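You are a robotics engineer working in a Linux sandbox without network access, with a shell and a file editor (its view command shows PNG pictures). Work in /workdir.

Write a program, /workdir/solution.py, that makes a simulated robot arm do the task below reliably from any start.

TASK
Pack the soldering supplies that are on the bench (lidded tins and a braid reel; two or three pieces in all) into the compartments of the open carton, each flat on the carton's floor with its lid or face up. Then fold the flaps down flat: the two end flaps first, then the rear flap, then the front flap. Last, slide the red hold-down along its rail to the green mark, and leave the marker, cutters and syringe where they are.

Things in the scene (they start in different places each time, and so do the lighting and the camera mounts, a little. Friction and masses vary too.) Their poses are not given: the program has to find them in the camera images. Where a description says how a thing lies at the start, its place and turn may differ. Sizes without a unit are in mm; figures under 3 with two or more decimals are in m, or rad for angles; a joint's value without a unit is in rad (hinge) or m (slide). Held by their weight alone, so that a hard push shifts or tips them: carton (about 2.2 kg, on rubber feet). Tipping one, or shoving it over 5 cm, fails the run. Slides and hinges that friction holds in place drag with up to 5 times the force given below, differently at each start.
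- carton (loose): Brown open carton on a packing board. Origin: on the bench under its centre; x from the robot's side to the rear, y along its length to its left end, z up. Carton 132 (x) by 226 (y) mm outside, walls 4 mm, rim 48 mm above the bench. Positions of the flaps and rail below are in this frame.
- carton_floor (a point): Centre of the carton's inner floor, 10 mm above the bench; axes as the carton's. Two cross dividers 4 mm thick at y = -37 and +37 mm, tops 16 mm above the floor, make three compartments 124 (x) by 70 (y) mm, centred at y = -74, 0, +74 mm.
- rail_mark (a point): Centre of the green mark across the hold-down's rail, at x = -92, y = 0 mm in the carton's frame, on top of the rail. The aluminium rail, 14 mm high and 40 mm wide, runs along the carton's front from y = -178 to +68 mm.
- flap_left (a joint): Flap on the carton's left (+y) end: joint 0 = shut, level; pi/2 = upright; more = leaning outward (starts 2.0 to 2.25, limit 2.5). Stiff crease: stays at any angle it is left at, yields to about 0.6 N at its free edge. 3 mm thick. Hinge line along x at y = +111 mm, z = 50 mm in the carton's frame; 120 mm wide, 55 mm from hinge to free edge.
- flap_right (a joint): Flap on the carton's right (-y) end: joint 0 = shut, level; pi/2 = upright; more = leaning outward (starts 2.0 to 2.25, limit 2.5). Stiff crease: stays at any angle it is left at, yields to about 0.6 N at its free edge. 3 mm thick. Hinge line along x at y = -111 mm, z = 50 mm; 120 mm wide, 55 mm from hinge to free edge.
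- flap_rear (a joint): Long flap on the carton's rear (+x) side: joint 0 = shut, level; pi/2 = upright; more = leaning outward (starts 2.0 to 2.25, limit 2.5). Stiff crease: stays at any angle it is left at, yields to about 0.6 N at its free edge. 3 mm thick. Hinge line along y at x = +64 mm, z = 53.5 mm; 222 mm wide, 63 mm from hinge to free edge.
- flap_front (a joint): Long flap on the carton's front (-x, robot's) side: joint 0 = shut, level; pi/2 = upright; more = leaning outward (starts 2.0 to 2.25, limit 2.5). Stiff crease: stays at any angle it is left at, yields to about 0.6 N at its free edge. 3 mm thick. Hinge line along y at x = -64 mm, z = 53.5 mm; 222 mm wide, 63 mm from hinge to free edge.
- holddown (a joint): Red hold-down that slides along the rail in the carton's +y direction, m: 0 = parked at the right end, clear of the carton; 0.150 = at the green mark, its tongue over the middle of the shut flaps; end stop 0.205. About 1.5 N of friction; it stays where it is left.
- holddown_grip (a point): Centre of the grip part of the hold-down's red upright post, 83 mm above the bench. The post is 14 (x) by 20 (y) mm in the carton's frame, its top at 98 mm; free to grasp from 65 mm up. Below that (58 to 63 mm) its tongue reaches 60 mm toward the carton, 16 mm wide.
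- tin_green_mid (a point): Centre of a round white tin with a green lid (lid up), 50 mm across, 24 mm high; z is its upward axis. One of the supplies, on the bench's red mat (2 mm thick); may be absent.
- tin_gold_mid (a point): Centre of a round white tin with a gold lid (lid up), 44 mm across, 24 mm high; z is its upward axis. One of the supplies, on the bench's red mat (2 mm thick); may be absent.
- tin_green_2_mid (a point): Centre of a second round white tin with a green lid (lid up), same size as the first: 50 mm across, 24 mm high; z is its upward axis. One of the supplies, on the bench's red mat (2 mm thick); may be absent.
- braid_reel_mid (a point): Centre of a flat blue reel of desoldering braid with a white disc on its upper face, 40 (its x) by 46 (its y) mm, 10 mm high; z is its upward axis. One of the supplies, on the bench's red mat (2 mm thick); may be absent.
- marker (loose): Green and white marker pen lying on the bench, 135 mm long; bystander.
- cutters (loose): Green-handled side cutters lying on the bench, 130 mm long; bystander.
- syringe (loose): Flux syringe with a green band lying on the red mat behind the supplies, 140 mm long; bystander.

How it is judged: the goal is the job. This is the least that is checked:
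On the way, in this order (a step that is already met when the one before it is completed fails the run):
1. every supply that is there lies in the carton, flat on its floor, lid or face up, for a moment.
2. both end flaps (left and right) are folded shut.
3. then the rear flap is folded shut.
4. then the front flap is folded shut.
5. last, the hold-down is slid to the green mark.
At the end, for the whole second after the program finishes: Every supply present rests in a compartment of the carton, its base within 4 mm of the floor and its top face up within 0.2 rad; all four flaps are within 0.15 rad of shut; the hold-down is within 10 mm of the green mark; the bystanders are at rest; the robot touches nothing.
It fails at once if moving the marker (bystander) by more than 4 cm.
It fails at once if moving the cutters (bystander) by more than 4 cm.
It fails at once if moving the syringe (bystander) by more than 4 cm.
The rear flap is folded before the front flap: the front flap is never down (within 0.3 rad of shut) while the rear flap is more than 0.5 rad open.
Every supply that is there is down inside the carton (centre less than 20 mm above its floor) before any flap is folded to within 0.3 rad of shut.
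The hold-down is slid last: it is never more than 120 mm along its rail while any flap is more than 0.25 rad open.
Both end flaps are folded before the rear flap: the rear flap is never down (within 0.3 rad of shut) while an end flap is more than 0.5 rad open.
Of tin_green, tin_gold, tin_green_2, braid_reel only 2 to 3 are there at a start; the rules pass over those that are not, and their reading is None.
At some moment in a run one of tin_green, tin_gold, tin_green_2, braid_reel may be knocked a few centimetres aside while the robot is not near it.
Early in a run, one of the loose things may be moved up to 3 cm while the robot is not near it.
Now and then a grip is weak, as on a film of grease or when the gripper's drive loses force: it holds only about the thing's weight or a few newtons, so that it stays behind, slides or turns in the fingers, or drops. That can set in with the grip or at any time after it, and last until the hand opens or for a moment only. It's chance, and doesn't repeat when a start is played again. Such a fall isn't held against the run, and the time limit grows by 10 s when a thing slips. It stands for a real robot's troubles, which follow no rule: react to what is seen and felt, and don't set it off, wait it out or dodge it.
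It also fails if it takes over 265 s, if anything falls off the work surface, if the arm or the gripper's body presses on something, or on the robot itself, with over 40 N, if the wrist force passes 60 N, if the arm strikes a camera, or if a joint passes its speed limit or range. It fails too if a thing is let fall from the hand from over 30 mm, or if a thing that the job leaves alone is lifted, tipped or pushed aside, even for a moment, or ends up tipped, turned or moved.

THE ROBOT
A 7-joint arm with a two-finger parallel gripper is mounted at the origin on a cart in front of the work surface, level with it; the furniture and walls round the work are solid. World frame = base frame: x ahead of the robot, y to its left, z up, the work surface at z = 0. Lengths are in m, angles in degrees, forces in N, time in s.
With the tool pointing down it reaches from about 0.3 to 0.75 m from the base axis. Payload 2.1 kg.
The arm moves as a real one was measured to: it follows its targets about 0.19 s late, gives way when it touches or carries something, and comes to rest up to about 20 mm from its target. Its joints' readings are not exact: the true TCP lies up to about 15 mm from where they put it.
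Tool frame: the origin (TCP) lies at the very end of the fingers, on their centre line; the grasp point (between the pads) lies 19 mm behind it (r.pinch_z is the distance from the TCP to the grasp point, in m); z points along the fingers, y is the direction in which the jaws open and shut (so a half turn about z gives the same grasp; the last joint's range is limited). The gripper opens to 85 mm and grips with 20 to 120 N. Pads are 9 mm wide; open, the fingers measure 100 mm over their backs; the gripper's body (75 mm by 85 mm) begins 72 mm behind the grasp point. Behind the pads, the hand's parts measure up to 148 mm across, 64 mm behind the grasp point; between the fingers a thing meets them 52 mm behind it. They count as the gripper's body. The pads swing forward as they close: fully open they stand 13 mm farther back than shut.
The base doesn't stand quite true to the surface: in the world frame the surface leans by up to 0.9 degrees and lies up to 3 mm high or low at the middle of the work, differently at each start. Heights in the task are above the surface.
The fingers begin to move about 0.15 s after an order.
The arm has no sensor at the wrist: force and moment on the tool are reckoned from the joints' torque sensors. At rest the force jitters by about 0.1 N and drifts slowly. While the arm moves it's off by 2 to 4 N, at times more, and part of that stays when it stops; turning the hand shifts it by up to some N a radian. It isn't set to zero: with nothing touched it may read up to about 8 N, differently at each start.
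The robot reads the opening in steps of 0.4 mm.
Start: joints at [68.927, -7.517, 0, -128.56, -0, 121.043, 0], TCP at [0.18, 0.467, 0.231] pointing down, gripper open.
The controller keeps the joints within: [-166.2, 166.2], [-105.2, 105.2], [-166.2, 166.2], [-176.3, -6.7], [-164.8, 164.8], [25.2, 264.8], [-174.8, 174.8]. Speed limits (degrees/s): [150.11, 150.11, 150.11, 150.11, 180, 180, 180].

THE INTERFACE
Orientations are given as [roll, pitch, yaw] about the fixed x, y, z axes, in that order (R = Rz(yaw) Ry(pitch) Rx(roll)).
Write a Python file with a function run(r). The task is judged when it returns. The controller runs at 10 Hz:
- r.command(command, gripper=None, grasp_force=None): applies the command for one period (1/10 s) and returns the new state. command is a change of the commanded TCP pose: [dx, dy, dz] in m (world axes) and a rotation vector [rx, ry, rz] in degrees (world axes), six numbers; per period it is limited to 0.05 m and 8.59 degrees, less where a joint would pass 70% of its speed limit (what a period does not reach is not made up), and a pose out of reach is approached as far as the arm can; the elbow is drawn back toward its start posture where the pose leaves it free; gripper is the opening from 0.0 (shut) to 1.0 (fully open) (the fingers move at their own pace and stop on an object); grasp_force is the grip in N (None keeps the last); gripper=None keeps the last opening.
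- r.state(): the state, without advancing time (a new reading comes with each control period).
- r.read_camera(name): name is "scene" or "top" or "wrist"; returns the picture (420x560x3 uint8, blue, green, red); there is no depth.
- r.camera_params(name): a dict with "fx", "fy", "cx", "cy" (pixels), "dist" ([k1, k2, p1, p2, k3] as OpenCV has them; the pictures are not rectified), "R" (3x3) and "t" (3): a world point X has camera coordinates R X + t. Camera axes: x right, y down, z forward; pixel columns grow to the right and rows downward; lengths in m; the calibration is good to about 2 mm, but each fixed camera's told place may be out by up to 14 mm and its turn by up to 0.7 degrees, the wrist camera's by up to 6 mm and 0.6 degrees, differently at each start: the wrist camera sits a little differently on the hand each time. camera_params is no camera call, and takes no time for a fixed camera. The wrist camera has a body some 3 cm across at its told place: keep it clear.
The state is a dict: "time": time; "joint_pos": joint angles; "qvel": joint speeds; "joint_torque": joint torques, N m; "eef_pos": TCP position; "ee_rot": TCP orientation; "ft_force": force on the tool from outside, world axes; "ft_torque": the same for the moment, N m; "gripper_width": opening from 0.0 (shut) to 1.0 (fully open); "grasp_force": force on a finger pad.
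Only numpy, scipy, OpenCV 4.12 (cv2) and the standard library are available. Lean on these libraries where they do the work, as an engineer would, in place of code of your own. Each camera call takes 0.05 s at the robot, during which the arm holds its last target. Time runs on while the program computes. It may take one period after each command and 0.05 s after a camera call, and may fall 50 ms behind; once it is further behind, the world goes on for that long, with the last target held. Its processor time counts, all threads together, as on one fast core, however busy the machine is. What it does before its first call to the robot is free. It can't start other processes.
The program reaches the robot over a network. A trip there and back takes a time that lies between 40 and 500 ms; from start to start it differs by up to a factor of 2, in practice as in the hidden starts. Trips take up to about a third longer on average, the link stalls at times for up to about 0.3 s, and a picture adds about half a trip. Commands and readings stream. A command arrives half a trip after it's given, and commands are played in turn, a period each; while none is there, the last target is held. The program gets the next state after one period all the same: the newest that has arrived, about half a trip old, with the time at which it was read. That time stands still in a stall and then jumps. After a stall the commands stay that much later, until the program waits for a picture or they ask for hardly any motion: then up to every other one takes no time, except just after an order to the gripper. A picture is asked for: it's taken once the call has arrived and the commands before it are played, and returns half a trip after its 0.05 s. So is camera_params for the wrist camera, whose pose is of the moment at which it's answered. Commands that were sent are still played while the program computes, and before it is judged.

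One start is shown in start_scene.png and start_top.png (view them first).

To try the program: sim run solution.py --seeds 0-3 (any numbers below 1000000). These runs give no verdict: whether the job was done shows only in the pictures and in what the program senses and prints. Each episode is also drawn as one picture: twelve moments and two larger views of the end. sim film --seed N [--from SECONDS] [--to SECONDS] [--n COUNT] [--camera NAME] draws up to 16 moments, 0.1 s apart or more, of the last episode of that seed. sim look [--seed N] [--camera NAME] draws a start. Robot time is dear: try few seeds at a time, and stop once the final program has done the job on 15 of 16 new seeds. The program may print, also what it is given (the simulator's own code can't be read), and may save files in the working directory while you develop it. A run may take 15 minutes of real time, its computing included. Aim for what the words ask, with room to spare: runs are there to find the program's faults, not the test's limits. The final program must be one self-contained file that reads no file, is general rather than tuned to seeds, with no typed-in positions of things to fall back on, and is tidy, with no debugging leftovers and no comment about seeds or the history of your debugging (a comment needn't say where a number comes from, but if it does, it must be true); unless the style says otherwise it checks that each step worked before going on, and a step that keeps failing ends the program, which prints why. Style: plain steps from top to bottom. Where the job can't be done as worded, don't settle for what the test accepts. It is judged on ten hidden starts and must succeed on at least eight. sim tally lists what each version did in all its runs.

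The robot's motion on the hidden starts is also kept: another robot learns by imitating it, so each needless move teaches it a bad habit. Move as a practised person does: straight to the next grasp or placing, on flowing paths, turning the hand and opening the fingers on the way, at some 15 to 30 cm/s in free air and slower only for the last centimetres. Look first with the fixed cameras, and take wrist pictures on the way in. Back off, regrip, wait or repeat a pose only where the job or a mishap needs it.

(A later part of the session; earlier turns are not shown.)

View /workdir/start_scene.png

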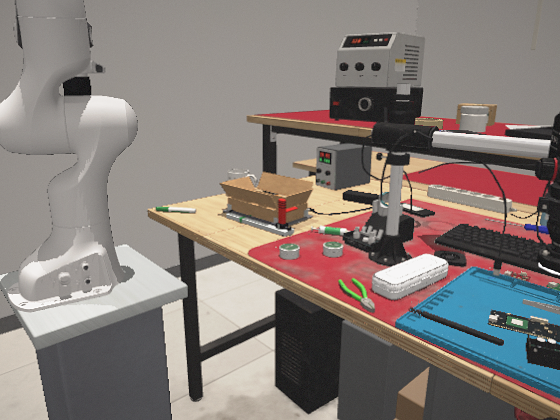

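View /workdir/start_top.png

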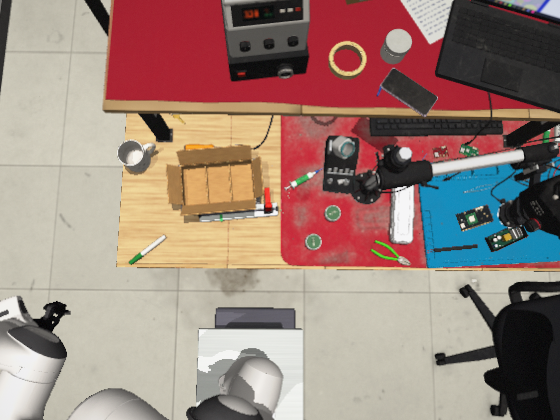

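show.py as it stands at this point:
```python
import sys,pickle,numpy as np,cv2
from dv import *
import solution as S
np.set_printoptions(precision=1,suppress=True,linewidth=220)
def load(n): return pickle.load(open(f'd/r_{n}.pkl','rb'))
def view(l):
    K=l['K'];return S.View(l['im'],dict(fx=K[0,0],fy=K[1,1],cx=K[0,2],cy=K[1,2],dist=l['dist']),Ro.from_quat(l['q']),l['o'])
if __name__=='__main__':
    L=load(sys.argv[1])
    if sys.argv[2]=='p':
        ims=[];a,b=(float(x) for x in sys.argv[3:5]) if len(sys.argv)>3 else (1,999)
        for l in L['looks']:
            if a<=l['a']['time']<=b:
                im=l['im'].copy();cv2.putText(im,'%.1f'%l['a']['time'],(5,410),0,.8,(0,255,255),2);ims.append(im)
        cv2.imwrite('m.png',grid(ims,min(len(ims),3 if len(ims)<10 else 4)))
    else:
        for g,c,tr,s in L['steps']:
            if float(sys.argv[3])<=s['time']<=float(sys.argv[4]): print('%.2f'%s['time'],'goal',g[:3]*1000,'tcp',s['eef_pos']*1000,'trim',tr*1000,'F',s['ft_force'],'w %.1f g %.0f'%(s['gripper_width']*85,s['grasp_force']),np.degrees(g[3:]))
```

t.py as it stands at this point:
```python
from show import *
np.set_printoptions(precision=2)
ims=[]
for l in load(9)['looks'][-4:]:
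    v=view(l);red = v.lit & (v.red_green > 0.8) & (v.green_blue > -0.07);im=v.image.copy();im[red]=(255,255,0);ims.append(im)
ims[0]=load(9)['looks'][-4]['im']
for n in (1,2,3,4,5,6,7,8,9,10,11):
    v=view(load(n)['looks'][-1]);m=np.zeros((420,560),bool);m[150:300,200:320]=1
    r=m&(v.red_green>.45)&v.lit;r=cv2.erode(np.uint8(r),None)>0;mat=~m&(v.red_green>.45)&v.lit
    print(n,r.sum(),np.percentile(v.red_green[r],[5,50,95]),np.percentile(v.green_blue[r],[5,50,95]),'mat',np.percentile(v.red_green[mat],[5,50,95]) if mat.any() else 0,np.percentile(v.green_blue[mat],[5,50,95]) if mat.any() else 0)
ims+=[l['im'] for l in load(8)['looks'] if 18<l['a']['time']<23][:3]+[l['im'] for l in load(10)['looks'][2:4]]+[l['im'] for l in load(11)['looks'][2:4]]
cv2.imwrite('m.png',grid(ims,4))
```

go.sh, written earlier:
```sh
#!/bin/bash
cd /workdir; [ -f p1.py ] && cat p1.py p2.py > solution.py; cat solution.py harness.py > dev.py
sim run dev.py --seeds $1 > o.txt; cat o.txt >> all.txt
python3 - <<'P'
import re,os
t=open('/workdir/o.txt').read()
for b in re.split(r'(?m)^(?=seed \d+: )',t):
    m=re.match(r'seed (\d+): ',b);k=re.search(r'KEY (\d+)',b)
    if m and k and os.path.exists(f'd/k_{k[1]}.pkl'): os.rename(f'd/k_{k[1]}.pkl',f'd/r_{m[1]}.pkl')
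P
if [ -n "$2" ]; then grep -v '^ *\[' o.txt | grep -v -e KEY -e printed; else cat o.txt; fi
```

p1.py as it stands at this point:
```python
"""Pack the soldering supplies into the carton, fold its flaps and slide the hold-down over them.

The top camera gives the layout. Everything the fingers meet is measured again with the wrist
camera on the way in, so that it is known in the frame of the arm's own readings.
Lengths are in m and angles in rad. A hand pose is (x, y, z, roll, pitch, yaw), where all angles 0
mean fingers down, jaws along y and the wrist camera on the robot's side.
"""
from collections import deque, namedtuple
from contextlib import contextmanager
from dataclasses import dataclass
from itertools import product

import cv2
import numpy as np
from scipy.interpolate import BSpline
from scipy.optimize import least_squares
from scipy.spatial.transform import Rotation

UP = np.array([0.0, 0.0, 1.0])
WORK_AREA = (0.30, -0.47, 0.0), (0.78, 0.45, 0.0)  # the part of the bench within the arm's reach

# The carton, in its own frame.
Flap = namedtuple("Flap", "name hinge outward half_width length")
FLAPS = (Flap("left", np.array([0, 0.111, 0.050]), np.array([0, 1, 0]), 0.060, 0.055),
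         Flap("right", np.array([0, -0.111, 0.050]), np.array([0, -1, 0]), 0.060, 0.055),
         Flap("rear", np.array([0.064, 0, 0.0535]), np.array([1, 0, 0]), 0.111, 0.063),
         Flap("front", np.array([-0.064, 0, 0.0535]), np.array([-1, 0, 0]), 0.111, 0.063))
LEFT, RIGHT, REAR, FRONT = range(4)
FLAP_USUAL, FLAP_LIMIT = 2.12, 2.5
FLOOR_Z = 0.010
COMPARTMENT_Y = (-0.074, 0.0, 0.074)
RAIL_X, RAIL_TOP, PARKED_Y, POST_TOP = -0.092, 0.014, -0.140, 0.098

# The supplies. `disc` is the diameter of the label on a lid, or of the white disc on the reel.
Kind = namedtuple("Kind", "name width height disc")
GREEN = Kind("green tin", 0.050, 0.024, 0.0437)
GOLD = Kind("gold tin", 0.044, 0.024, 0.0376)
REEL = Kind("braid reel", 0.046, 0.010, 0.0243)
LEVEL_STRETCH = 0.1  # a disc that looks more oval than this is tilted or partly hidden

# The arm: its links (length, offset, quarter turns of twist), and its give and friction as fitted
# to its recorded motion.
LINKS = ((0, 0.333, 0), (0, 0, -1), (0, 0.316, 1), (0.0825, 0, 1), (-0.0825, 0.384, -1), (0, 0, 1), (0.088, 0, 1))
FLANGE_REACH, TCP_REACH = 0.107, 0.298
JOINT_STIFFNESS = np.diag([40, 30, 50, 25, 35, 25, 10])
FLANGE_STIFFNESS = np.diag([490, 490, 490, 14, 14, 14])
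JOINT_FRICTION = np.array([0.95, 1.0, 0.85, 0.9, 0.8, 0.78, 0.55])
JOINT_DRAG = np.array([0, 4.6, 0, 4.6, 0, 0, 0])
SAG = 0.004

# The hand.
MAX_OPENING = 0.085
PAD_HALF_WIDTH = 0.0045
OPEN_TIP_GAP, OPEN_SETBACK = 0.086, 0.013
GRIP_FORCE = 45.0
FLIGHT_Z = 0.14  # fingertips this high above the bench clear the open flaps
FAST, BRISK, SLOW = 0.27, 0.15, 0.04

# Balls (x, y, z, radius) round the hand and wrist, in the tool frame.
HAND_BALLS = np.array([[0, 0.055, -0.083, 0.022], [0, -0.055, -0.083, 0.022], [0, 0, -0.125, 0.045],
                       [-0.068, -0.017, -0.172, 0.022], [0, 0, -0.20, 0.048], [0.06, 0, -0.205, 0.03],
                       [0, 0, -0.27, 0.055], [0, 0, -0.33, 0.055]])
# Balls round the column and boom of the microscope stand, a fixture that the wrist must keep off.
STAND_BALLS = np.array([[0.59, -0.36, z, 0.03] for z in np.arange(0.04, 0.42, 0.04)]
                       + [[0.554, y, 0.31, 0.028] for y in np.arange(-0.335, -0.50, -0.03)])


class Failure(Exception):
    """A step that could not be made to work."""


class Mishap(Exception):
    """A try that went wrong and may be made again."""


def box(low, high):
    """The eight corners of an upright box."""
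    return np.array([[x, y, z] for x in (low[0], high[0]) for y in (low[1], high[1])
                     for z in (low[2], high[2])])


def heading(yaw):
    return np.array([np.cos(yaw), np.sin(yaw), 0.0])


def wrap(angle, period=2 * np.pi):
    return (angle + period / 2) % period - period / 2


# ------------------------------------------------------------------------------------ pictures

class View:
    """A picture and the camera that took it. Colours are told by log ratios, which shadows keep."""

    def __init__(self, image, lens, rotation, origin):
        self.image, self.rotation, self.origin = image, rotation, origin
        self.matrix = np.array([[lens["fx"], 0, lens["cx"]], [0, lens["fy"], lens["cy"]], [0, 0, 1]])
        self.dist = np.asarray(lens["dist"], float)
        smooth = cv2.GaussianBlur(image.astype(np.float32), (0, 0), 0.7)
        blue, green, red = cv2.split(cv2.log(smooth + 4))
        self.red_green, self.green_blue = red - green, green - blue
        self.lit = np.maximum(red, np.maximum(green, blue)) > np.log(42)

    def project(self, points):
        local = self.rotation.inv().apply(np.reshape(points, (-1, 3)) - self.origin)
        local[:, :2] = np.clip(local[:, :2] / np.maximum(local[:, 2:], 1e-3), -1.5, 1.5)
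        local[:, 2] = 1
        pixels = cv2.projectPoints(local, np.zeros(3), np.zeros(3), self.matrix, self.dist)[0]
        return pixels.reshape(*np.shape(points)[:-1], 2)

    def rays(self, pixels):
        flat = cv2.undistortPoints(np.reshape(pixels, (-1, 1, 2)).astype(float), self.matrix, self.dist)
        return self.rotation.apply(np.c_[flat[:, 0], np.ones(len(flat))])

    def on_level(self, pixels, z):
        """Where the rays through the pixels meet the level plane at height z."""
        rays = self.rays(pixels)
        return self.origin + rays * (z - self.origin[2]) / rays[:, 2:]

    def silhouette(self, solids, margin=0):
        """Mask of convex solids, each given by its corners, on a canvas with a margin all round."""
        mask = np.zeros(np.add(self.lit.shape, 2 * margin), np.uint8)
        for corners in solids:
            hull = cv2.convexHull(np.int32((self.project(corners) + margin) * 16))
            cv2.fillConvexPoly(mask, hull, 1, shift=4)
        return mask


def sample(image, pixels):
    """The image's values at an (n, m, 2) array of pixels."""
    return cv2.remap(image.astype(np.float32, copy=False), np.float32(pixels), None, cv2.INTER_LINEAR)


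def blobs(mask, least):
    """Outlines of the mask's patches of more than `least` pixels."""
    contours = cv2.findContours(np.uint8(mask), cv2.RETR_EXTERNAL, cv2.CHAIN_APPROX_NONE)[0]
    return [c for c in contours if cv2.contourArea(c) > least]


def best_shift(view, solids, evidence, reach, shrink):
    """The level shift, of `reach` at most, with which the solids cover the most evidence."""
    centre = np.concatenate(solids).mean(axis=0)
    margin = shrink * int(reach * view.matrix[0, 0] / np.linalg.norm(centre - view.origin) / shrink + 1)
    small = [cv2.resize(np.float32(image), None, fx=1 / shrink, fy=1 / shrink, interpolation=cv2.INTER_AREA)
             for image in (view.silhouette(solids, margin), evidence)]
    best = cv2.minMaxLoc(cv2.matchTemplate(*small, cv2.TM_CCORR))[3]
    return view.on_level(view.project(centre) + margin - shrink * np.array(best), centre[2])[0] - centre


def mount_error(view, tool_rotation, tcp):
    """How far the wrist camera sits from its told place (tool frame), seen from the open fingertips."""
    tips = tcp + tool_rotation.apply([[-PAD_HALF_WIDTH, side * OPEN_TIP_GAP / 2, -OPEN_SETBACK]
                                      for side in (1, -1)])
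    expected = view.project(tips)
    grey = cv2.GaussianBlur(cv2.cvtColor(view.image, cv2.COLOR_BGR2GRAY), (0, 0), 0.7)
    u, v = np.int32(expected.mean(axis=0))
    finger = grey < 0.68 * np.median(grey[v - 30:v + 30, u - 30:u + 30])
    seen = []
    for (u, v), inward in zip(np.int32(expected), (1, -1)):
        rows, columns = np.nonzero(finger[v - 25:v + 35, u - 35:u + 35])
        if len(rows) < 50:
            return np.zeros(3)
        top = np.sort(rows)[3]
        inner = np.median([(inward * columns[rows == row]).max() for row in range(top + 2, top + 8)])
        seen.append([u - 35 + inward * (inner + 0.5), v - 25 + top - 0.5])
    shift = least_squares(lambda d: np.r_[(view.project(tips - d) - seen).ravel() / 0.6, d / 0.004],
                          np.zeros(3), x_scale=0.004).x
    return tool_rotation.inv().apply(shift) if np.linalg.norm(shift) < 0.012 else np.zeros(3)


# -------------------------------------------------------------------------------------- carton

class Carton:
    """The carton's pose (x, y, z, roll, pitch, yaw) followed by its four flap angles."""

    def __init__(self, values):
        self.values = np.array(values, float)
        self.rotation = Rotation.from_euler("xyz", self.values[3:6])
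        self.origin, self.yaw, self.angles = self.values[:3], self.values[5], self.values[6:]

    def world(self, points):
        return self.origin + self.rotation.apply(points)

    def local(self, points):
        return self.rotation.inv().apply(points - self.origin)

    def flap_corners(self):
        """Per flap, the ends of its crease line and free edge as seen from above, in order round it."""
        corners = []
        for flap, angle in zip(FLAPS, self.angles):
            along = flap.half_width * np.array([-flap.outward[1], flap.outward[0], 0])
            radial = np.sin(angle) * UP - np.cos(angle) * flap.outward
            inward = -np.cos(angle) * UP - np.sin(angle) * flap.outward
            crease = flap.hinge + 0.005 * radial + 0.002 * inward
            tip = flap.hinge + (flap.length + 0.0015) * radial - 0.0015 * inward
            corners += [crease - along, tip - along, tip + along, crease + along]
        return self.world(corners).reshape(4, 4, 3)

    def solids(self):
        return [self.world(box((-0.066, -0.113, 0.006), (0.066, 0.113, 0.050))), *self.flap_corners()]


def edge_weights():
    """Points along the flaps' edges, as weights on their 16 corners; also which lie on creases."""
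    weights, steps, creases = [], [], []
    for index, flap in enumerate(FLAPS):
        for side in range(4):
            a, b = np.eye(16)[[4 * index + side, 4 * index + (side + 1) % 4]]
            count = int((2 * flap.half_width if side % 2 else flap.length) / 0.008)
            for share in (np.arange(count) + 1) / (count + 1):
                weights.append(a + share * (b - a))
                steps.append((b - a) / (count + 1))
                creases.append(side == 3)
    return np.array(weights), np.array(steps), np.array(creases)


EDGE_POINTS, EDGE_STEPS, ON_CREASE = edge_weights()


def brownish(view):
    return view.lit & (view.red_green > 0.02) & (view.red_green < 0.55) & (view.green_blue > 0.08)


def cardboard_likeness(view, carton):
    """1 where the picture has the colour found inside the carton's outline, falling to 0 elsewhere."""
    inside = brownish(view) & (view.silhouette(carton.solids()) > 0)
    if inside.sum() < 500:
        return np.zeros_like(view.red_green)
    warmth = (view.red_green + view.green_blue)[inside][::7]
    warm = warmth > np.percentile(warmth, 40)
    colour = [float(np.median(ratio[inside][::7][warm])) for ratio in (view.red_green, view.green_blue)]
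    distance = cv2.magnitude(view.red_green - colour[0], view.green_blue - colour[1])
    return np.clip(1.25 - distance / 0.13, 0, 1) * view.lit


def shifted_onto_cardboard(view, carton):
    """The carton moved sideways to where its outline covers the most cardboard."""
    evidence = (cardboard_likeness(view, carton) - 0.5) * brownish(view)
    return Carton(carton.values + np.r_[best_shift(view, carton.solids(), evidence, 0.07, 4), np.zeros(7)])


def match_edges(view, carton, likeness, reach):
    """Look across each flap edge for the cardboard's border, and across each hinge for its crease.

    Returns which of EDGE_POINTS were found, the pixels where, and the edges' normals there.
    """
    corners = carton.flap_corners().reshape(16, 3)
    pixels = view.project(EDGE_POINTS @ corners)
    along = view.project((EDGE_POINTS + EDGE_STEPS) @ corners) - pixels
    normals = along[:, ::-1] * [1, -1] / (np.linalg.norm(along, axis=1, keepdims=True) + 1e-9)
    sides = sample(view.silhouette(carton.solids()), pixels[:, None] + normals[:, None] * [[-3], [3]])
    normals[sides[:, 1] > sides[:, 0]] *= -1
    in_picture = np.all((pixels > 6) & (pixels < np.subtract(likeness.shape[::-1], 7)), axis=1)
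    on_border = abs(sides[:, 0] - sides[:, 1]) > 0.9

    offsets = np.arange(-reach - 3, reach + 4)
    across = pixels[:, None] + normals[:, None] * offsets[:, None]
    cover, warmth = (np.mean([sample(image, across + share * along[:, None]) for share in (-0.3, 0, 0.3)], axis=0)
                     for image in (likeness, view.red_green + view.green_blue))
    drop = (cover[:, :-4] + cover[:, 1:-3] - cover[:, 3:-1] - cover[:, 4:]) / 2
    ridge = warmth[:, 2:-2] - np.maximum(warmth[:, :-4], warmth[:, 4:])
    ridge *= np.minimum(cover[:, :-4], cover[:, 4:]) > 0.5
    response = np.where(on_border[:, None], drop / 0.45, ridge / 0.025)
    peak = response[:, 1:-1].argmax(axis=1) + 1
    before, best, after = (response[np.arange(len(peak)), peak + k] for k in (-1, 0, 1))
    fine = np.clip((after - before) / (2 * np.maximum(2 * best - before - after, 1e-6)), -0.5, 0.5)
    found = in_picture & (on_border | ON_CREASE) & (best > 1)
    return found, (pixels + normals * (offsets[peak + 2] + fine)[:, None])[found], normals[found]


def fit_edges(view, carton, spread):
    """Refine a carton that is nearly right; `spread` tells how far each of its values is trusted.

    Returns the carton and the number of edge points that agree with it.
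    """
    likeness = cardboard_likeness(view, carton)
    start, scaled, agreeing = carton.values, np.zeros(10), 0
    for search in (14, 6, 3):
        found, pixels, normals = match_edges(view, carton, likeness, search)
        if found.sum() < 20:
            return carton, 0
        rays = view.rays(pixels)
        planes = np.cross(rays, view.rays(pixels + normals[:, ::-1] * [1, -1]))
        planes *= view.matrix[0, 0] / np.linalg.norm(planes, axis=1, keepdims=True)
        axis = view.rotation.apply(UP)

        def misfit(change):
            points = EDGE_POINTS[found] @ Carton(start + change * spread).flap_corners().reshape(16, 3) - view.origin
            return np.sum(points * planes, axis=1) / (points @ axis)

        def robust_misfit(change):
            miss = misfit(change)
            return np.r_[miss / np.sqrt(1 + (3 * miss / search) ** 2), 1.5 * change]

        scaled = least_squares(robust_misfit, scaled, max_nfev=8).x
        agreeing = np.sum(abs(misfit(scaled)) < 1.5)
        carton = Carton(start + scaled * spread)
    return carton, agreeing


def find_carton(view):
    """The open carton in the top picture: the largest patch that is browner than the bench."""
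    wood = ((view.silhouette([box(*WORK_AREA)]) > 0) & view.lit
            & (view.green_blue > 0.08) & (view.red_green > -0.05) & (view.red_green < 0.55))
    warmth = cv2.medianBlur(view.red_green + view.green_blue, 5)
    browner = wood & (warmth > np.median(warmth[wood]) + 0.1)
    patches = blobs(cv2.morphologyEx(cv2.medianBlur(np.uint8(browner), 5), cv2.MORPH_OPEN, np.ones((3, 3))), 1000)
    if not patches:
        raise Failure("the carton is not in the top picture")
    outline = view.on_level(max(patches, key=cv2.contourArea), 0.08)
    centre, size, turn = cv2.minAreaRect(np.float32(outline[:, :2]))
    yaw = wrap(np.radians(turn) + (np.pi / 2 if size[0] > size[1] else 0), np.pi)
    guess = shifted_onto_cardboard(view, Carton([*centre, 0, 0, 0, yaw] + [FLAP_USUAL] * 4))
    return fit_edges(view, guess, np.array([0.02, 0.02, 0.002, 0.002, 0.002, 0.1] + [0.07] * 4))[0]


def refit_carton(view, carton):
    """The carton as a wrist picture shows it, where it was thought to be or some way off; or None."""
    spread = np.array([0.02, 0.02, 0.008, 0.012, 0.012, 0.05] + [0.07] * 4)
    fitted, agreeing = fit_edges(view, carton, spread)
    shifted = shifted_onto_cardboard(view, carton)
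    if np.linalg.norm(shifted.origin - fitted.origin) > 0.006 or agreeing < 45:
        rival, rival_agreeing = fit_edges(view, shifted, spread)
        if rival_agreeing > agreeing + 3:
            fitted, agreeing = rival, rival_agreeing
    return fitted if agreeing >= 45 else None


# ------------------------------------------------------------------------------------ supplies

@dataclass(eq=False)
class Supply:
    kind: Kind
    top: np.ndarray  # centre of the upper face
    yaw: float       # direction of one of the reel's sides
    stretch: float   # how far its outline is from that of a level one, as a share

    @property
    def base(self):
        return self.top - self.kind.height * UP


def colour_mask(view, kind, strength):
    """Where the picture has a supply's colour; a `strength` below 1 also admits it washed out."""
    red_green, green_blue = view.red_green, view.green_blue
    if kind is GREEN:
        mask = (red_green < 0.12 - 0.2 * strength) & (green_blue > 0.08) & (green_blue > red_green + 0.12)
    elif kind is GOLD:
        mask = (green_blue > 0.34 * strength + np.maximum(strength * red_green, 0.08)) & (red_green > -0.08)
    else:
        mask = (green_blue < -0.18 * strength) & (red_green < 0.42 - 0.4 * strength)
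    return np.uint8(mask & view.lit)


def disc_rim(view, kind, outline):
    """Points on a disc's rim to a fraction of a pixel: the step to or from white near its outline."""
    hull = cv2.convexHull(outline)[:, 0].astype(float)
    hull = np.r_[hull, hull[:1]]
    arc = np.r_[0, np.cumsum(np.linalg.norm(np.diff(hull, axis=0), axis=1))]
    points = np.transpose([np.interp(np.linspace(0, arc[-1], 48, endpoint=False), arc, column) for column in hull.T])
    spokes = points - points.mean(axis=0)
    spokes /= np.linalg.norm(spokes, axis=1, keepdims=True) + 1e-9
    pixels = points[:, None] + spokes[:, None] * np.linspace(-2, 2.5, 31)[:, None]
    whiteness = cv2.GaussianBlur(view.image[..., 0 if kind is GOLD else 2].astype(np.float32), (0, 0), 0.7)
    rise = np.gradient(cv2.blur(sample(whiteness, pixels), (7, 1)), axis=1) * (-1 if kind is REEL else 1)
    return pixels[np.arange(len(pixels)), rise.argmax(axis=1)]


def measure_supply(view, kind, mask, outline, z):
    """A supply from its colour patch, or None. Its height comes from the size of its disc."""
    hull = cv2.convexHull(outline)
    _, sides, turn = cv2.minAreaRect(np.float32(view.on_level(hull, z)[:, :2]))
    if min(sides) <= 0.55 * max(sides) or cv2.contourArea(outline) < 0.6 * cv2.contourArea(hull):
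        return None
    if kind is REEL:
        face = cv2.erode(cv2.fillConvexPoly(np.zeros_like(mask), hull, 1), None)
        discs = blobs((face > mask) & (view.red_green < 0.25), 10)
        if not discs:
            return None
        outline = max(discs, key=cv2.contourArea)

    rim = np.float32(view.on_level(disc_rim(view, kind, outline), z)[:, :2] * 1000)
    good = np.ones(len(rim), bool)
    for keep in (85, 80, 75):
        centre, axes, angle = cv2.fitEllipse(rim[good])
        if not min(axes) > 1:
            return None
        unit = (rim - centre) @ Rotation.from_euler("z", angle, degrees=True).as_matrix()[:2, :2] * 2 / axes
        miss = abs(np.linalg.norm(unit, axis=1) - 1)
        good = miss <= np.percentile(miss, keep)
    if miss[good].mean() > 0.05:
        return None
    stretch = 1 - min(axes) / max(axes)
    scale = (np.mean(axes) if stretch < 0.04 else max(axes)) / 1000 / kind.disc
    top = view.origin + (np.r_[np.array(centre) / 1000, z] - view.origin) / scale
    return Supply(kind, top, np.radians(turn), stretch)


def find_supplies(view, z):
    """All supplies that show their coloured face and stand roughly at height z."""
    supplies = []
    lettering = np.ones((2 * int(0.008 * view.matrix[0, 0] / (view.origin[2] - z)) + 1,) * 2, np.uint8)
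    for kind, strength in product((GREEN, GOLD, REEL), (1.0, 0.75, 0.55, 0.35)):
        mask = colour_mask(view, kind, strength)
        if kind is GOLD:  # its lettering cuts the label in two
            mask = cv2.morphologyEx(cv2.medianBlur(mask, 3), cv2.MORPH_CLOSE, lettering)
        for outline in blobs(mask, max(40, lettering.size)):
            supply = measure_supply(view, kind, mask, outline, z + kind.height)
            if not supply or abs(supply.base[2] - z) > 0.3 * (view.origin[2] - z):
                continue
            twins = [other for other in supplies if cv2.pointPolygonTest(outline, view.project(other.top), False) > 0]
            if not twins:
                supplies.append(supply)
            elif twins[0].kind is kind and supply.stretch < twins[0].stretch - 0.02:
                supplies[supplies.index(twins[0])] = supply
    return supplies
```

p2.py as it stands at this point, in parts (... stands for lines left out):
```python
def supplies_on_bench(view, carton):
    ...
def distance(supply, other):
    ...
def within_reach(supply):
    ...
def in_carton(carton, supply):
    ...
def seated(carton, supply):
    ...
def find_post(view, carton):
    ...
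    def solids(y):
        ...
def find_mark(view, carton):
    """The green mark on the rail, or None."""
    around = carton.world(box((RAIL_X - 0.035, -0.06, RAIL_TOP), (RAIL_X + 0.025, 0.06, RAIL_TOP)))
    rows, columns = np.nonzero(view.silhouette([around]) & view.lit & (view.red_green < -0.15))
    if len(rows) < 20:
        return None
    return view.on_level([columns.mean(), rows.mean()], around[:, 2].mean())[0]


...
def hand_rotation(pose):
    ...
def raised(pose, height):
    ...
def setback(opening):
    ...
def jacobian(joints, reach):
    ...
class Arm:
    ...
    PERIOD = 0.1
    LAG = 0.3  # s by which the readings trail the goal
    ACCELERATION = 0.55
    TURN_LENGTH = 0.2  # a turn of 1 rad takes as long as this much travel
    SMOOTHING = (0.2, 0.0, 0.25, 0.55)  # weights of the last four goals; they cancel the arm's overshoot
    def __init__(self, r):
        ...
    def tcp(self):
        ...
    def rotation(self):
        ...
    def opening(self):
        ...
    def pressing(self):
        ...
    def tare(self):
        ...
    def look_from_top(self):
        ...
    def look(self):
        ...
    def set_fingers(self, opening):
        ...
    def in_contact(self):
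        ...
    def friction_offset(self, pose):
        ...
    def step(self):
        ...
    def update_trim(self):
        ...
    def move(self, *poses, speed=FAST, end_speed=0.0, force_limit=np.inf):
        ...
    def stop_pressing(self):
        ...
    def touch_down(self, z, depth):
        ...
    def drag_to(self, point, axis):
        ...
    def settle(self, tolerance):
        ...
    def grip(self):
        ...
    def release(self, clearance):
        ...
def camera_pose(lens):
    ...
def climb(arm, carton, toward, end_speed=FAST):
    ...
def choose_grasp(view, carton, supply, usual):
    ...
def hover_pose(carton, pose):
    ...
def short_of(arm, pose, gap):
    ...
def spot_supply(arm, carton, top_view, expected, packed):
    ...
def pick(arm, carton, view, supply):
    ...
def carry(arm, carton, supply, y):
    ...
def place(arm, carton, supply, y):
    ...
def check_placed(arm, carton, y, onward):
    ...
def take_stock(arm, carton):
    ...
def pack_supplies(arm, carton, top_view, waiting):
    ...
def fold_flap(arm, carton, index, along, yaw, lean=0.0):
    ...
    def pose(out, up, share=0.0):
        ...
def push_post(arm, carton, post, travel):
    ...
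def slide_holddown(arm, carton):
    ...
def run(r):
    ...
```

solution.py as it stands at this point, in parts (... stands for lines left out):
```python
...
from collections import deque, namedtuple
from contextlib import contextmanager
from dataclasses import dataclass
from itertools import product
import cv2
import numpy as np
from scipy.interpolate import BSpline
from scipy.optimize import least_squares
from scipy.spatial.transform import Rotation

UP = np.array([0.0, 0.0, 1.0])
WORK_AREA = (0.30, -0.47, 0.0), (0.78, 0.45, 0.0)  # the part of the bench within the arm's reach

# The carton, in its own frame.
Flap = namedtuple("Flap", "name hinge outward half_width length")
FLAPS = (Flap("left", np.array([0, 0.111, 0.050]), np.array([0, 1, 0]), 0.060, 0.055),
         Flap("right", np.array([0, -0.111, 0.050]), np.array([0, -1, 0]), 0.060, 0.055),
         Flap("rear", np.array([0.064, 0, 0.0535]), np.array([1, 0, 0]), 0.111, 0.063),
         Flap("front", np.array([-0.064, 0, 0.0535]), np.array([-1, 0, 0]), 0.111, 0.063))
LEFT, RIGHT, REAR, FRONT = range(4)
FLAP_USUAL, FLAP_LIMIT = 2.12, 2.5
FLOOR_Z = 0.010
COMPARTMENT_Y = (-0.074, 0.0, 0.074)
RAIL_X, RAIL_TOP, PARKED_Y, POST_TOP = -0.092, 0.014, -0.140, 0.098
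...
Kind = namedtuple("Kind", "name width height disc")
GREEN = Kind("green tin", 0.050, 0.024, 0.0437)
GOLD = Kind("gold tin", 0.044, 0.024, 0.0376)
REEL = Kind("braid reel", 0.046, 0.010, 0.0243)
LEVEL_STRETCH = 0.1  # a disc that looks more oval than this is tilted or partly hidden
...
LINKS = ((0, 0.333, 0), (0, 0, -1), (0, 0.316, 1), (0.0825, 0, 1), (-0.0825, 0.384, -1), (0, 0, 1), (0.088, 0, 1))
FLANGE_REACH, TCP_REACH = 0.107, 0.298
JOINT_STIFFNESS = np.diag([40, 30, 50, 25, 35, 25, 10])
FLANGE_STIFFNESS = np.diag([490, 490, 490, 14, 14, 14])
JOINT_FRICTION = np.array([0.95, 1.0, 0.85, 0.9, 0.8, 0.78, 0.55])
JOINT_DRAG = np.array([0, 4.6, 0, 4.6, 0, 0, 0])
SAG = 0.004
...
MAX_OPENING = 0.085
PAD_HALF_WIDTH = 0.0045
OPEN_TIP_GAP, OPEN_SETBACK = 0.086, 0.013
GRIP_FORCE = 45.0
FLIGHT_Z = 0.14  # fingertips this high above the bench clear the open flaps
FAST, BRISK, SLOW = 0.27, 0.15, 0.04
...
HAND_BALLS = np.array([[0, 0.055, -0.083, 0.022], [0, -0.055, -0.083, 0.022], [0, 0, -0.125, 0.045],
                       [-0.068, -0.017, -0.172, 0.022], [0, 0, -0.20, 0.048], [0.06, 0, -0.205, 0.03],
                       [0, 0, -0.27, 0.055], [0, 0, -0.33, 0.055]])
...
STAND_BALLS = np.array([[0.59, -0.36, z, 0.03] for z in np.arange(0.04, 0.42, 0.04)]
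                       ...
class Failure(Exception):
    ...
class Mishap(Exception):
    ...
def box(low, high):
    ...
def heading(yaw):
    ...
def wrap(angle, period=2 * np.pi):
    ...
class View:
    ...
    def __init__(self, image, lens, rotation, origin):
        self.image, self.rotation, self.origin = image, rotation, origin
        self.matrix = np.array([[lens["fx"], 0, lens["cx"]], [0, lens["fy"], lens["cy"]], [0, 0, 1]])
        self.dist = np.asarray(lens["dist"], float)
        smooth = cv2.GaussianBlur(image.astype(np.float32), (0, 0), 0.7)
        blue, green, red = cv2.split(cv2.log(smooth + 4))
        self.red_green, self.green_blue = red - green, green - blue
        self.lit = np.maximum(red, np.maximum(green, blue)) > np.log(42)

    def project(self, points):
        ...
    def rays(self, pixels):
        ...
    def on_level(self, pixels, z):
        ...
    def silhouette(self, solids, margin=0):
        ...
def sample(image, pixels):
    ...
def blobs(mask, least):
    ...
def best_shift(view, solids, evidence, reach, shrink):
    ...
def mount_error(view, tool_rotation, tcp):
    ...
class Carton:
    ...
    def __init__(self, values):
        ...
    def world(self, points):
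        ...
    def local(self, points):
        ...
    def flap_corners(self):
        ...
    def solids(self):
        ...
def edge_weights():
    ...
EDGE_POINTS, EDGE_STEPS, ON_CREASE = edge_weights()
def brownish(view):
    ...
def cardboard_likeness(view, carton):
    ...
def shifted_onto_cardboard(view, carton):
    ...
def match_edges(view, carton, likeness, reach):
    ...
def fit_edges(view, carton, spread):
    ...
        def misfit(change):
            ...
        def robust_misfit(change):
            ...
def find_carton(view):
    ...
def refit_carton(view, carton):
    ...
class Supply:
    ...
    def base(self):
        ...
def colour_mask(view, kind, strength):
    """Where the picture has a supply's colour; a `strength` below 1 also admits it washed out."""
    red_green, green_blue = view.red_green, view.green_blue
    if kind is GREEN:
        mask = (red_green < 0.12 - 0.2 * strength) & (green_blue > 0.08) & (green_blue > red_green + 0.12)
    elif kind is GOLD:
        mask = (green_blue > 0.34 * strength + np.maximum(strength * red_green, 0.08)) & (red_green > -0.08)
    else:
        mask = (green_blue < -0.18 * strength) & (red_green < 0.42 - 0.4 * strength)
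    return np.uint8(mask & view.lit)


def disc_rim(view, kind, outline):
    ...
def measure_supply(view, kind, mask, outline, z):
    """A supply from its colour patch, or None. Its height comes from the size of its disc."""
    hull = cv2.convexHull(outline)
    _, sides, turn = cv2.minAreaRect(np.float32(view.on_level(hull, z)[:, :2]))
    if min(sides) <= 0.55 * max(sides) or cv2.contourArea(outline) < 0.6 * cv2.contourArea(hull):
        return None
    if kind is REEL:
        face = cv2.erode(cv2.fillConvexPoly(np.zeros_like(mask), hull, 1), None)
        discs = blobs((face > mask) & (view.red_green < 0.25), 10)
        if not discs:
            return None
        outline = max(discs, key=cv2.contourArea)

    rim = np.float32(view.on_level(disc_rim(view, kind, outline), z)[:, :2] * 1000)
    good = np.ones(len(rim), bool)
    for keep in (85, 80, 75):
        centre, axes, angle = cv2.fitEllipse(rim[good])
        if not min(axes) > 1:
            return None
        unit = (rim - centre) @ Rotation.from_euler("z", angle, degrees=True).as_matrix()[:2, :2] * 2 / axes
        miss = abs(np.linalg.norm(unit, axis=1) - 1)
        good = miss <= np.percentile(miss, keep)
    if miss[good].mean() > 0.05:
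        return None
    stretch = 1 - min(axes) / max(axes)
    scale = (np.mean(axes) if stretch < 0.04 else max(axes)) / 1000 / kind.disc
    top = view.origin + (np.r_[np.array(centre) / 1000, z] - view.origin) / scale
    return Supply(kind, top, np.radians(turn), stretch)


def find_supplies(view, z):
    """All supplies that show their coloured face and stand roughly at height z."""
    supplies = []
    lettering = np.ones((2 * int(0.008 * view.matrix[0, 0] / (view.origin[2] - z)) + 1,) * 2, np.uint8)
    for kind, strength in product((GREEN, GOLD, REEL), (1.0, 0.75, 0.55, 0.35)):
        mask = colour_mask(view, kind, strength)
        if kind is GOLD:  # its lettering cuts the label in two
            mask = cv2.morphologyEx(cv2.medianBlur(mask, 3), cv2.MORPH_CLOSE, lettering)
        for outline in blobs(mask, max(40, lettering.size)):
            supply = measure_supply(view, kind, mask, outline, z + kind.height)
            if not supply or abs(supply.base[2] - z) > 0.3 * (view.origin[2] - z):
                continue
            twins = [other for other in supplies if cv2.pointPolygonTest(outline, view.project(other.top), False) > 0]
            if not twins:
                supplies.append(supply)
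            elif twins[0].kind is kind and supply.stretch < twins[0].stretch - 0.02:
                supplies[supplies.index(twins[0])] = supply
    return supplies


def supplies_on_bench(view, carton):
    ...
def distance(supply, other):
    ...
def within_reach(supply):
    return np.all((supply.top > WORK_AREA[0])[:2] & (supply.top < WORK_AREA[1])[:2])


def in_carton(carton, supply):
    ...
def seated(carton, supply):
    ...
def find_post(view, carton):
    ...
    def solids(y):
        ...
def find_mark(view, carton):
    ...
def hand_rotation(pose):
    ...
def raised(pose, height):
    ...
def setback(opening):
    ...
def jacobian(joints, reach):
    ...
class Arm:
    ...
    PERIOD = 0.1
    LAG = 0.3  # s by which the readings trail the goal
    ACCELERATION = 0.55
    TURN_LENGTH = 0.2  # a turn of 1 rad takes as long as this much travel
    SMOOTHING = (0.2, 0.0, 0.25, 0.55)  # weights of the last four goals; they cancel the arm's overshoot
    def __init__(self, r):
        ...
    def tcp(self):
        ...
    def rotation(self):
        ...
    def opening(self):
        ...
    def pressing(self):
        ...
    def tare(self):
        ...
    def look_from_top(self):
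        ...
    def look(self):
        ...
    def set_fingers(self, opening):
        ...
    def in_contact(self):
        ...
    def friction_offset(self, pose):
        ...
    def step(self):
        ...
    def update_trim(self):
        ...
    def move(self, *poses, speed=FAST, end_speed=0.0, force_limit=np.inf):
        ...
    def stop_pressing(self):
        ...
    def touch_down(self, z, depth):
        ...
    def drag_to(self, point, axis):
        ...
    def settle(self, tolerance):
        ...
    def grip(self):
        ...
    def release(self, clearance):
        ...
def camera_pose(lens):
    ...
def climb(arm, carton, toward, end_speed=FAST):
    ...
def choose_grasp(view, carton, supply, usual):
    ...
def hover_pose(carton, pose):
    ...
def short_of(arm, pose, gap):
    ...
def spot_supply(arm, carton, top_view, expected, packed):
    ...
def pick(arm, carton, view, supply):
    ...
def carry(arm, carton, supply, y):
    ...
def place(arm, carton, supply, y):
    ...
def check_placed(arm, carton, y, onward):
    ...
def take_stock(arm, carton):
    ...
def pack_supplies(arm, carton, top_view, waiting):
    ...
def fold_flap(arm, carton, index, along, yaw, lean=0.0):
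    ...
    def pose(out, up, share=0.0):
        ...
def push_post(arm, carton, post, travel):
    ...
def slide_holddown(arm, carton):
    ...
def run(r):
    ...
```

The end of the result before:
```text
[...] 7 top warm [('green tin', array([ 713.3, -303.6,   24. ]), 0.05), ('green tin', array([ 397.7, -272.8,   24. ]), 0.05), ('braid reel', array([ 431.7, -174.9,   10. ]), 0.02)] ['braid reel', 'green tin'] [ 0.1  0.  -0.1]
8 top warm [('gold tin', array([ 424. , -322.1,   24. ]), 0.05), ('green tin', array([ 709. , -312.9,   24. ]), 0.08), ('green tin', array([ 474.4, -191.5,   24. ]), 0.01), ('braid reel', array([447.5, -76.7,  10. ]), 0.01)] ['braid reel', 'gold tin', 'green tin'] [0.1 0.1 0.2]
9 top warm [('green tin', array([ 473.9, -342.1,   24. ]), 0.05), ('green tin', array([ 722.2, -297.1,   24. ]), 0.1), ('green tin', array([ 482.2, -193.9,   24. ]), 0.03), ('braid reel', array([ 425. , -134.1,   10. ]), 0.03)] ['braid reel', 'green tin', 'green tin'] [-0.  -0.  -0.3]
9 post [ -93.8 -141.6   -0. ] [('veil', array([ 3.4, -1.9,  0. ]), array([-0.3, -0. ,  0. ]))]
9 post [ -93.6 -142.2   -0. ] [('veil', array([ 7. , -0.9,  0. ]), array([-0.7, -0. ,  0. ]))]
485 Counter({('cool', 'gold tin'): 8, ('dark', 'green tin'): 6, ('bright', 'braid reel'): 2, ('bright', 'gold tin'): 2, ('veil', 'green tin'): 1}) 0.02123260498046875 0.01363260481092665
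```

```bash
cd /workdir; python3 - <<'E'
s=open('p1.py').read()
s=s.replace("for kind, strength in product((GREEN, GOLD, REEL), (1.0, 0.75, 0.55, 0.35)):","for strength, kind in product((1.0, 0.75, 0.55, 0.35), (GREEN, GOLD, REEL)):")
s=s.replace("(red_green < 0.12 - 0.2 * strength) & (green_blue > 0.08) & (green_blue > red_green + 0.12)","(red_green < np.minimum(0.12 - 0.2 * strength, green_blue - 0.12)) & (abs(green_blue - 0.27) < 0.2)")
s=s.replace('''    if min(sides) <= 0.55 * max(sides) or cv2.contourArea(outline) < 0.6 * cv2.contourArea(hull):
        return None
    if kind is REEL:
        face = cv2.erode(cv2.fillConvexPoly(np.zeros_like(mask), hull, 1), None)
        discs = blobs((face > mask) & (view.red_green < 0.25), 10)
''','''    face = cv2.fillConvexPoly(np.zeros_like(mask), hull, 1)
    if min(sides) <= 0.55 * max(sides) or cv2.mean(mask, face)[0] < 0.5:
        return None
    if kind is REEL:
        discs = blobs((cv2.erode(face, None) > mask) & (view.red_green < 0.25), 10)
''')
s=s.replace("> np.log(42)","> np.log(36)")
s=s.replace('''WORK_AREA = (0.30, -0.47, 0.0), (0.78, 0.45, 0.0)  # the part of the bench within the arm's reach
''','''WORK_AREA = (0.30, -0.47, 0.0), (0.78, 0.45, 0.0)  # the part of the bench in front of the robot
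REACH = 0.72
''')
open('p1.py','w').write(s)
s=open('p2.py').read()
s=s.replace("    return np.all((supply.top > WORK_AREA[0])[:2] & (supply.top < WORK_AREA[1])[:2])","    return np.all((supply.top > WORK_AREA[0])[:2]) and np.linalg.norm(supply.top) < REACH")
open('p2.py','w').write(s)
E
cat p1.py p2.py > solution.py; OMP_NUM_THREADS=1 python3 stress.py; cat > t.py <<'E'
from show import *
import glob
for f in sorted(glob.glob('d/p_*')):
    o=pickle.load(open(f,'rb'));v=mk(S,*o['top']);c=S.find_carton(v);print([(s.kind.name[:3],round(float(s.top[2]),2)) for s in S.find_supplies(v,0) if abs(s.top[1])<.45 and s.top[0]<.8],len(S.supplies_on_bench(v,c)),c.values[[0,1,5]]*1000)
E
python3 t.py
```

```text
1 top warm [('gold tin', array([ 463.5, -331.4,   24. ]), 0.03), ('green tin', array([ 443.7, -239.1,   24. ]), 0.05), ('gold tin', array([ 443. , -238.3,   24. ]), 0.04)] ['gold tin', 'green tin'] [-0.1  0.  -0.3]
10 post [-92.    2.5   0. ] [('cool', array([0., 0., 0.]), array([0.7, 2.6, 0. ]))]
2 post [-93.7   2.5   0. ] [('dark', array([ 3.5, -0.4,  0. ]), array([-0.1, -0. ,  0. ])), ('cool', array([ 2.6, -0.3,  0. ]), array([ 4.4, -9.7,  0. ]))]
5 27.025 veil carton [-0.3  8.3 -0.   1.8 -0.8  0.9]
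5 27.025 warm carton [-0.3  8.3 -0.1  1.5  0.   0.6]
5 27.025 cool carton [-0.3  8.3 -0.1  1.7  0.   0.5]
9 post [ -93.8 -141.6   -0. ] [('veil', array([ 3.4, -1.9,  0. ]), array([-0.3, -0. ,  0. ]))]
9 post [ -93.6 -142.2   -0. ] [('veil', array([ 7. , -0.9,  0. ]), array([-0.7, -0. ,  0. ]))]
485 Counter({('bright', 'braid reel'): 2, ('veil', 'green tin'): 1}) 0.02617192268371582 0.01624222861395942
[('gre', -0.06), ('gre', -0.07), ('bra', 0.06)] 3 [567.8 149.7 -41.6]
[('gre', -0.06), ('gol', -0.17), ('gre', 0.29)] 2 [549.8 150.8  18.7]
[('gre', -0.07), ('gol', -0.13), ('bra', 0.05)] 3 [563.4 186.7 -74.9]
[('gre', -0.07), ('gre', -0.05)] 2 [572.7 120.7  81.6]
[('gol', -0.16), ('bra', 0.05)] 2 [539.6 108.7 -75.1]
[('gre', -0.0), ('gre', -0.03), ('gol', -0.21)] 3 [543.4 101.9  48.9]
[('gre', -0.04), ('gol', -0.11)] 2 [587.7 122.3  24.5]
[('gre', -0.03), ('bra', 0.02)] 2 [561.7 111.6 -64.5]
[('gre', -0.04), ('gol', -0.12), ('bra', 0.03)] 3 [586.5 124.8 154.3]
[('gre', -0.06), ('gre', -0.06), ('bra', 0.06)] 3 [550.9 142.6 -10.3]
[('gre', -0.07), ('bra', -0.03)] 2 [526.1 125.2 120.7]
[('gre', -0.07), ('gre', -0.05)] 2 [524.1 136.2 -61.6]
[('gre', -0.03), ('gol', -0.19), ('bra', 0.04)] 3 [583.3 170.8  98.6]
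[('gre', -0.02), ('gre', -0.07), ('bra', 0.01)] 3 [584.7 123.9 154.2]
[('gre', -0.06), ('gol', -0.15), ('bra', 0.04)] 3 [546.7 136.4  -8.5]
[('gre', -0.01), ('gre', -0.07), ('bra', 0.03)] 3 [543.5 118.5 207.2]
```

```bash
cd /workdir; python3 - <<'E'
s=open('p1.py').read()
s=s.replace("            twins = [other for other in supplies if cv2.pointPolygonTest(outline, view.project(other.top), False) > 0]\n","            hull = cv2.convexHull(outline)\n            twins = [other for other in supplies if cv2.pointPolygonTest(hull, view.project(other.top), False) > 0]\n")
open('p1.py','w').write(s)
s=open('p2.py').read()
s=s.replace("    rows, columns = np.nonzero(view.silhouette([around]) & view.lit & (view.red_green < -0.15))\n","    green = view.lit & (view.red_green < -0.15) & (view.green_blue > 0.1)\n    rows, columns = np.nonzero(view.silhouette([around]) & green)\n")
open('p2.py','w').write(s)
E
cp harness.py harness0.py; cat >> harness.py <<'E'

# forced drops, to exercise the recovery
_I=dict(n=0,left=0)
_r2=run
class _R:
    def __init__(s,r): s.r=r
    def __getattr__(s,k): return getattr(s.r,k)
    def command(s,c,g=None,f=None):
        a=_A[0];st=s.r.state();p=st['eef_pos']
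        k=int(_L['looks'][0]['im'].sum())%1000
        if _I['left']:
            _I['left']-=1
            if not _I['left'] and a.least_opening: g=0.0
        elif a.least_opening and _I['n']<2 and st['grasp_force']>20:
            hit=(p[2]>.11 and p[1]>-.2+.0002*k) if _I['n']==0 else (len(_L['looks'])>7 and p[2]>.12 and p[1]>.04+.0001*k)
            if hit: _I['n']+=1;_I['left']=3;g=st['gripper_width']+.12;print('  DROP at',_mm(p),round(st['time'],1))
        return s.r.command(c,g,f)
def run(r): _r2(_R(r))
E
./go.sh 12-15 | grep -v -e fit_edges -e choose_grasp  -e KEY -e printed -e fold_flap | cut -c1-220
```

```text
seed 12: ran (28.54 s, 0.29 s of it while the program computed)
  peaks (forces smoothed over 0.04 s; joint_speed as a share of its limit): {'wrist_N': 19.35, 'joint_speed': 0.34}
      [3.7] find_supplies [('gre', [475.6, -135.3, 0.7], 0.018), ('gol', [508.2, -217.2, 6.1], 0.007), ('bra', [441.3, -297.1, 9.0], 0.018)]
      [5.8] pick tcp [445.5, -297.9, 7.6] w 36.9
      DROP at [516.6, -83.3, 139.2] 7.4
    braid reel: it slipped out of the fingers
      [8.5] find_supplies []
      [9.2] find_supplies []
    a supply is not where it was expected
      [10.6] find_supplies []
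      [12.9] find_supplies [('gre', [475.2, -137.2, 4.3], 0.012), ('gol', [508.9, -217.6, 6.2], 0.007)]
      [14.6] pick tcp [510.0, -216.5, 11.6] w 41.1
      [16.7] find_supplies [('gol', [586.3, 78.0, 133.6], 0.017)]
      [16.7] carry inhand [-0.1, -0.2, 3.1] True
      [18.6] place tcp local [1.2, -76.4, 13.3]
      [19.6] find_supplies [('gol', [596.5, 69.7, 14.3], 0.014)]
      [19.6] check_placed base local [1.5, -79.6, 9.4]
      [20.7] find_supplies [('gre', [549.2, -128.1, 6.5], 0.005), ('bra', [591.0, 4.9, -19.7], 0.214)]
      [22.6] pick tcp [549.9, -126.8, 10.3] w 47.3
      [24.6] find_supplies [('gre', [584.6, 120.1, 138.3], 0.006)]
      [24.6] carry inhand [-1.8, -0.2, 2.2] True
      DROP at [587.6, 139.0, 140.1] 24.7
    green tin: it slipped out of the fingers
      [26.0] find_supplies [('gre', [593.6, 141.9, 15.7], 0.012), ('gol', [596.7, 71.4, 17.2], 0.007)]
    a supply is not where it was expected
      [27.1] find_supplies [('gre', [595.5, 140.4, 14.9], 0.012), ('gol', [597.4, 71.7, 19.3], 0.071)]
    stopped: a supply does not lie face up anywhere in sight
seed 13: ran (45.37 s, 0.41 s of it while the program computed)
  peaks (forces smoothed over 0.04 s; joint_speed as a share of its limit): {'wrist_N': 18.93, 'joint_speed': 0.42}
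      [3.8] find_supplies [('gre', [633.1, -159.1, -39.7], 0.374), ('gre', [534.3, -190.4, -1.1], 0.02), ('gre', [414.8, -241.2, 5.7], 0.11), ('bra', [490.9, -307.0, 5.3], 0.002)]
      [5.9] pick tcp [492.6, -306.6, 5.4] w 36.9
      DROP at [576.7, -19.9, 138.4] 7.8
      [8.1] find_supplies [('bra', [591.0, 29.4, 133.9], 0.004)]
      [8.1] carry inhand [3.6, 0.2, 2.1] True
    braid reel: it slipped out of the fingers
      [9.2] find_supplies []
      [10.0] find_supplies [('bra', [602.9, 40.1, 17.1], 0.033)]
      [11.8] find_supplies [('gre', [533.7, -192.7, 1.5], 0.013), ('gre', [412.1, -240.9, 2.8], 0.006)]
      [13.5] pick tcp [412.8, -239.3, 7.9] w 47.3
      [15.9] find_supplies [('gre', [576.6, 103.8, 135.0], 0.011)]
      [15.9] carry inhand [0.1, 0.3, 2.9] True
      DROP at [584.8, 122.2, 136.8] 16.1
    green tin: it slipped out of the fingers
      [17.4] find_supplies [('gre', [592.9, 117.8, 14.0], 0.008), ('bra', [602.5, 41.9, 24.5], 0.064)]
      [18.8] find_supplies [('gre', [533.3, -193.7, 3.2], 0.007)]
      [20.5] pick tcp [534.1, -192.4, 7.6] w 46.9
      [22.8] find_supplies [('gre', [570.2, 167.4, 134.3], 0.011)]
      [22.8] carry inhand [1.0, 0.3, 3.1] True
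      [24.9] place tcp local [0.4, 72.0, 13.1]
      [26.1] find_supplies [('gre', [567.5, 172.1, 12.7], 0.002), ('gre', [593.4, 116.4, 11.4], 0.005), ('bra', [603.0, 40.7, 21.8], 0.168)]
      [26.1] check_placed base local [0.9, 70.7, 9.2]
      [39.1] find_post [-93.7, -145.7, 0.0]
      [39.1] find_mark [-97.0, 3.6, 14.0]
      [44.0] find_post [-94.5, 9.2, -0.0]
      [44.0] find_mark [-111.4, 4.3, 14.0]
    done
seed 14: ran (41.44 s, 0.39 s of it while the program computed)
  peaks (forces smoothed over 0.04 s; joint_speed as a share of its limit): {'wrist_N': 20.55, 'joint_speed': 0.43}
      [3.5] find_supplies [('gre', [502.2, -181.8, 4.0], 0.012), ('gol', [441.6, -245.6, 2.9], 0.014), ('bra', [410.9, -119.4, -0.0], 0.012)]
      [5.2] pick tcp [441.0, -243.1, 7.9] w 41.1
      DROP at [517.8, -25.6, 141.0] 6.9
      [7.4] find_supplies [('gol', [476.4, 123.2, 120.5], 0.414)]
      [7.4] carry inhand [0.0, 0.0, 0.0] False
    gold tin: it slipped out of the fingers
      [8.3] find_supplies [('gol', [558.1, 47.9, 16.3], 0.02), ('bra', [412.1, -120.2, 4.3], 0.012)]
      [9.4] find_supplies [('gre', [502.5, -182.2, 4.5], 0.002), ('bra', [410.2, -119.6, -1.2], 0.01)]
      [11.1] pick tcp [502.7, -181.6, 8.5] w 47.3
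      [13.2] find_supplies [('gre', [542.3, 107.9, 134.3], 0.009)]
      [13.2] carry inhand [0.9, 0.0, 2.7] True
      [15.1] place tcp local [1.2, -1.8, 12.9]
      [16.1] find_supplies [('gre', [557.8, 106.2, 12.4], 0.01), ('gol', [558.1, 47.5, 11.9], 0.006)]
      [16.1] check_placed base local [2.1, -4.0, 10.5]
      [17.3] find_supplies [('bra', [412.1, -119.5, 1.8], 0.009)]
      [19.3] pick tcp [415.5, -119.2, 2.3] w 43.0
      DROP at [534.9, 132.8, 139.7] 21.3
      [21.5] find_supplies [('bra', [546.3, 160.2, 138.6], 0.009)]
      [21.5] carry inhand [2.7, 0.1, 0.3] True
    braid reel: it slipped out of the fingers
      [22.7] find_supplies [('gre', [558.1, 107.8, 15.2], 0.003), ('gol', [558.4, 49.0, 16.9], 0.013), ('bra', [550.9, 176.8, 10.7], 0.012)]
      [35.6] find_post [-92.8, -135.7, 0.1]
      [35.6] find_mark [-97.0, 1.6, 14.0]
      [40.1] find_post [-94.4, 5.5, -0.0]
      [40.1] find_mark [-112.1, 2.4, 14.2]
    done
seed 15: ran (55.78 s, 0.68 s of it while the program computed)
  peaks (forces smoothed over 0.04 s; joint_speed as a share of its limit): {'wrist_N': 15.96, 'joint_speed': 0.42}
      [3.8] find_supplies [('gre', [505.4, -179.7, -1.0], 0.089), ('gre', [507.5, -299.0, 0.0], 0.085), ('bra', [408.5, -238.9, 17.1], 0.041)]
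      [5.5] pick tcp [505.4, -298.5, 3.2] w 47.3
      DROP at [538.7, -72.3, 135.2] 7.2
      [7.8] find_supplies []
      [7.8] carry inhand [0.0, 0.0, 0.0] False
    green tin: it slipped out of the fingers
      [8.5] find_supplies []
      [9.3] find_supplies [('gre', [540.2, 109.0, 39.5], 0.07)]
    green tin: the fingers closed on nothing
      [11.9] find_supplies [('gre', [539.4, 116.3, 28.6], 0.037)]
      [13.4] pick tcp [539.9, 116.4, 32.9] w 46.9
      [14.2] find_supplies [('gre', [537.1, 110.8, 100.8], 0.093)]
      [14.2] carry inhand [-4.1, -1.8, -2.2] True
      DROP at [543.1, 116.3, 139.9] 14.3
    green tin: it slipped out of the fingers
      [15.5] find_supplies [('gre', [547.6, 98.8, 15.8], 0.008)]
      [17.0] pick tcp [548.1, 98.5, 18.3] w 46.9
      [17.8] find_supplies [('gre', [543.2, 99.3, 77.7], 0.013)]
      [17.8] carry inhand [0.3, -0.2, 5.1] True
      [19.7] place tcp local [2.5, -1.6, 13.4]
      [20.7] find_supplies [('gre', [550.4, 102.2, 13.3], 0.015)]
      [20.7] check_placed base local [2.5, -2.7, 11.2]
      [22.3] find_supplies [('gre', [503.7, -179.6, -1.4], 0.062), ('bra', [403.2, -237.7, 16.3], 0.06)]
      [24.7] pick tcp [405.5, -236.8, -0.5] w 36.9
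      [26.7] find_supplies [('bra', [545.0, 7.3, 143.0], 0.015)]
      [26.7] carry inhand [2.9, -0.1, 0.4] True
      [28.6] place tcp local [-0.1, -78.3, 10.0]
      [29.6] find_supplies [('gre', [550.4, 101.9, 12.4], 0.009), ('bra', [563.6, 29.1, 11.5], 0.012)]
      [29.6] check_placed base local [-0.2, -77.8, 11.6]
      [30.6] find_supplies [('gre', [503.3, -181.1, 0.6], 0.09)]
      [32.3] pick tcp [503.6, -179.8, 4.6] w 47.3
      [34.6] find_supplies [('gre', [533.9, 148.2, 135.0], 0.009)]
      [34.6] carry inhand [0.8, -0.2, 2.6] True
      [36.2] place tcp local [1.1, 71.6, 14.4]
      [37.3] find_supplies [('gre', [537.2, 177.5, 14.6], 0.056), ('gre', [551.3, 104.7, 10.8], 0.023), ('bra', [592.0, 29.7, 11.6], 0.279)]
      [37.3] check_placed base local [1.8, 73.3, 12.6]
      [50.0] find_post [-92.0, -144.2, 0.0]
      [50.0] find_mark [-95.7, -2.5, 14.0]
      [54.5] find_post [-91.2, -0.8, 0.0]
      [54.5] find_mark [-110.4, -0.5, 14.0]
    done
seed 12 drawn, picture: /workdir/pics/film_55_12.png
seed 13 drawn, picture: /workdir/pics/film_55_13.png
seed 14 drawn, picture: /workdir/pics/film_55_14.png
seed 15 drawn, picture: /workdir/pics/film_55_15.png
4 run
```

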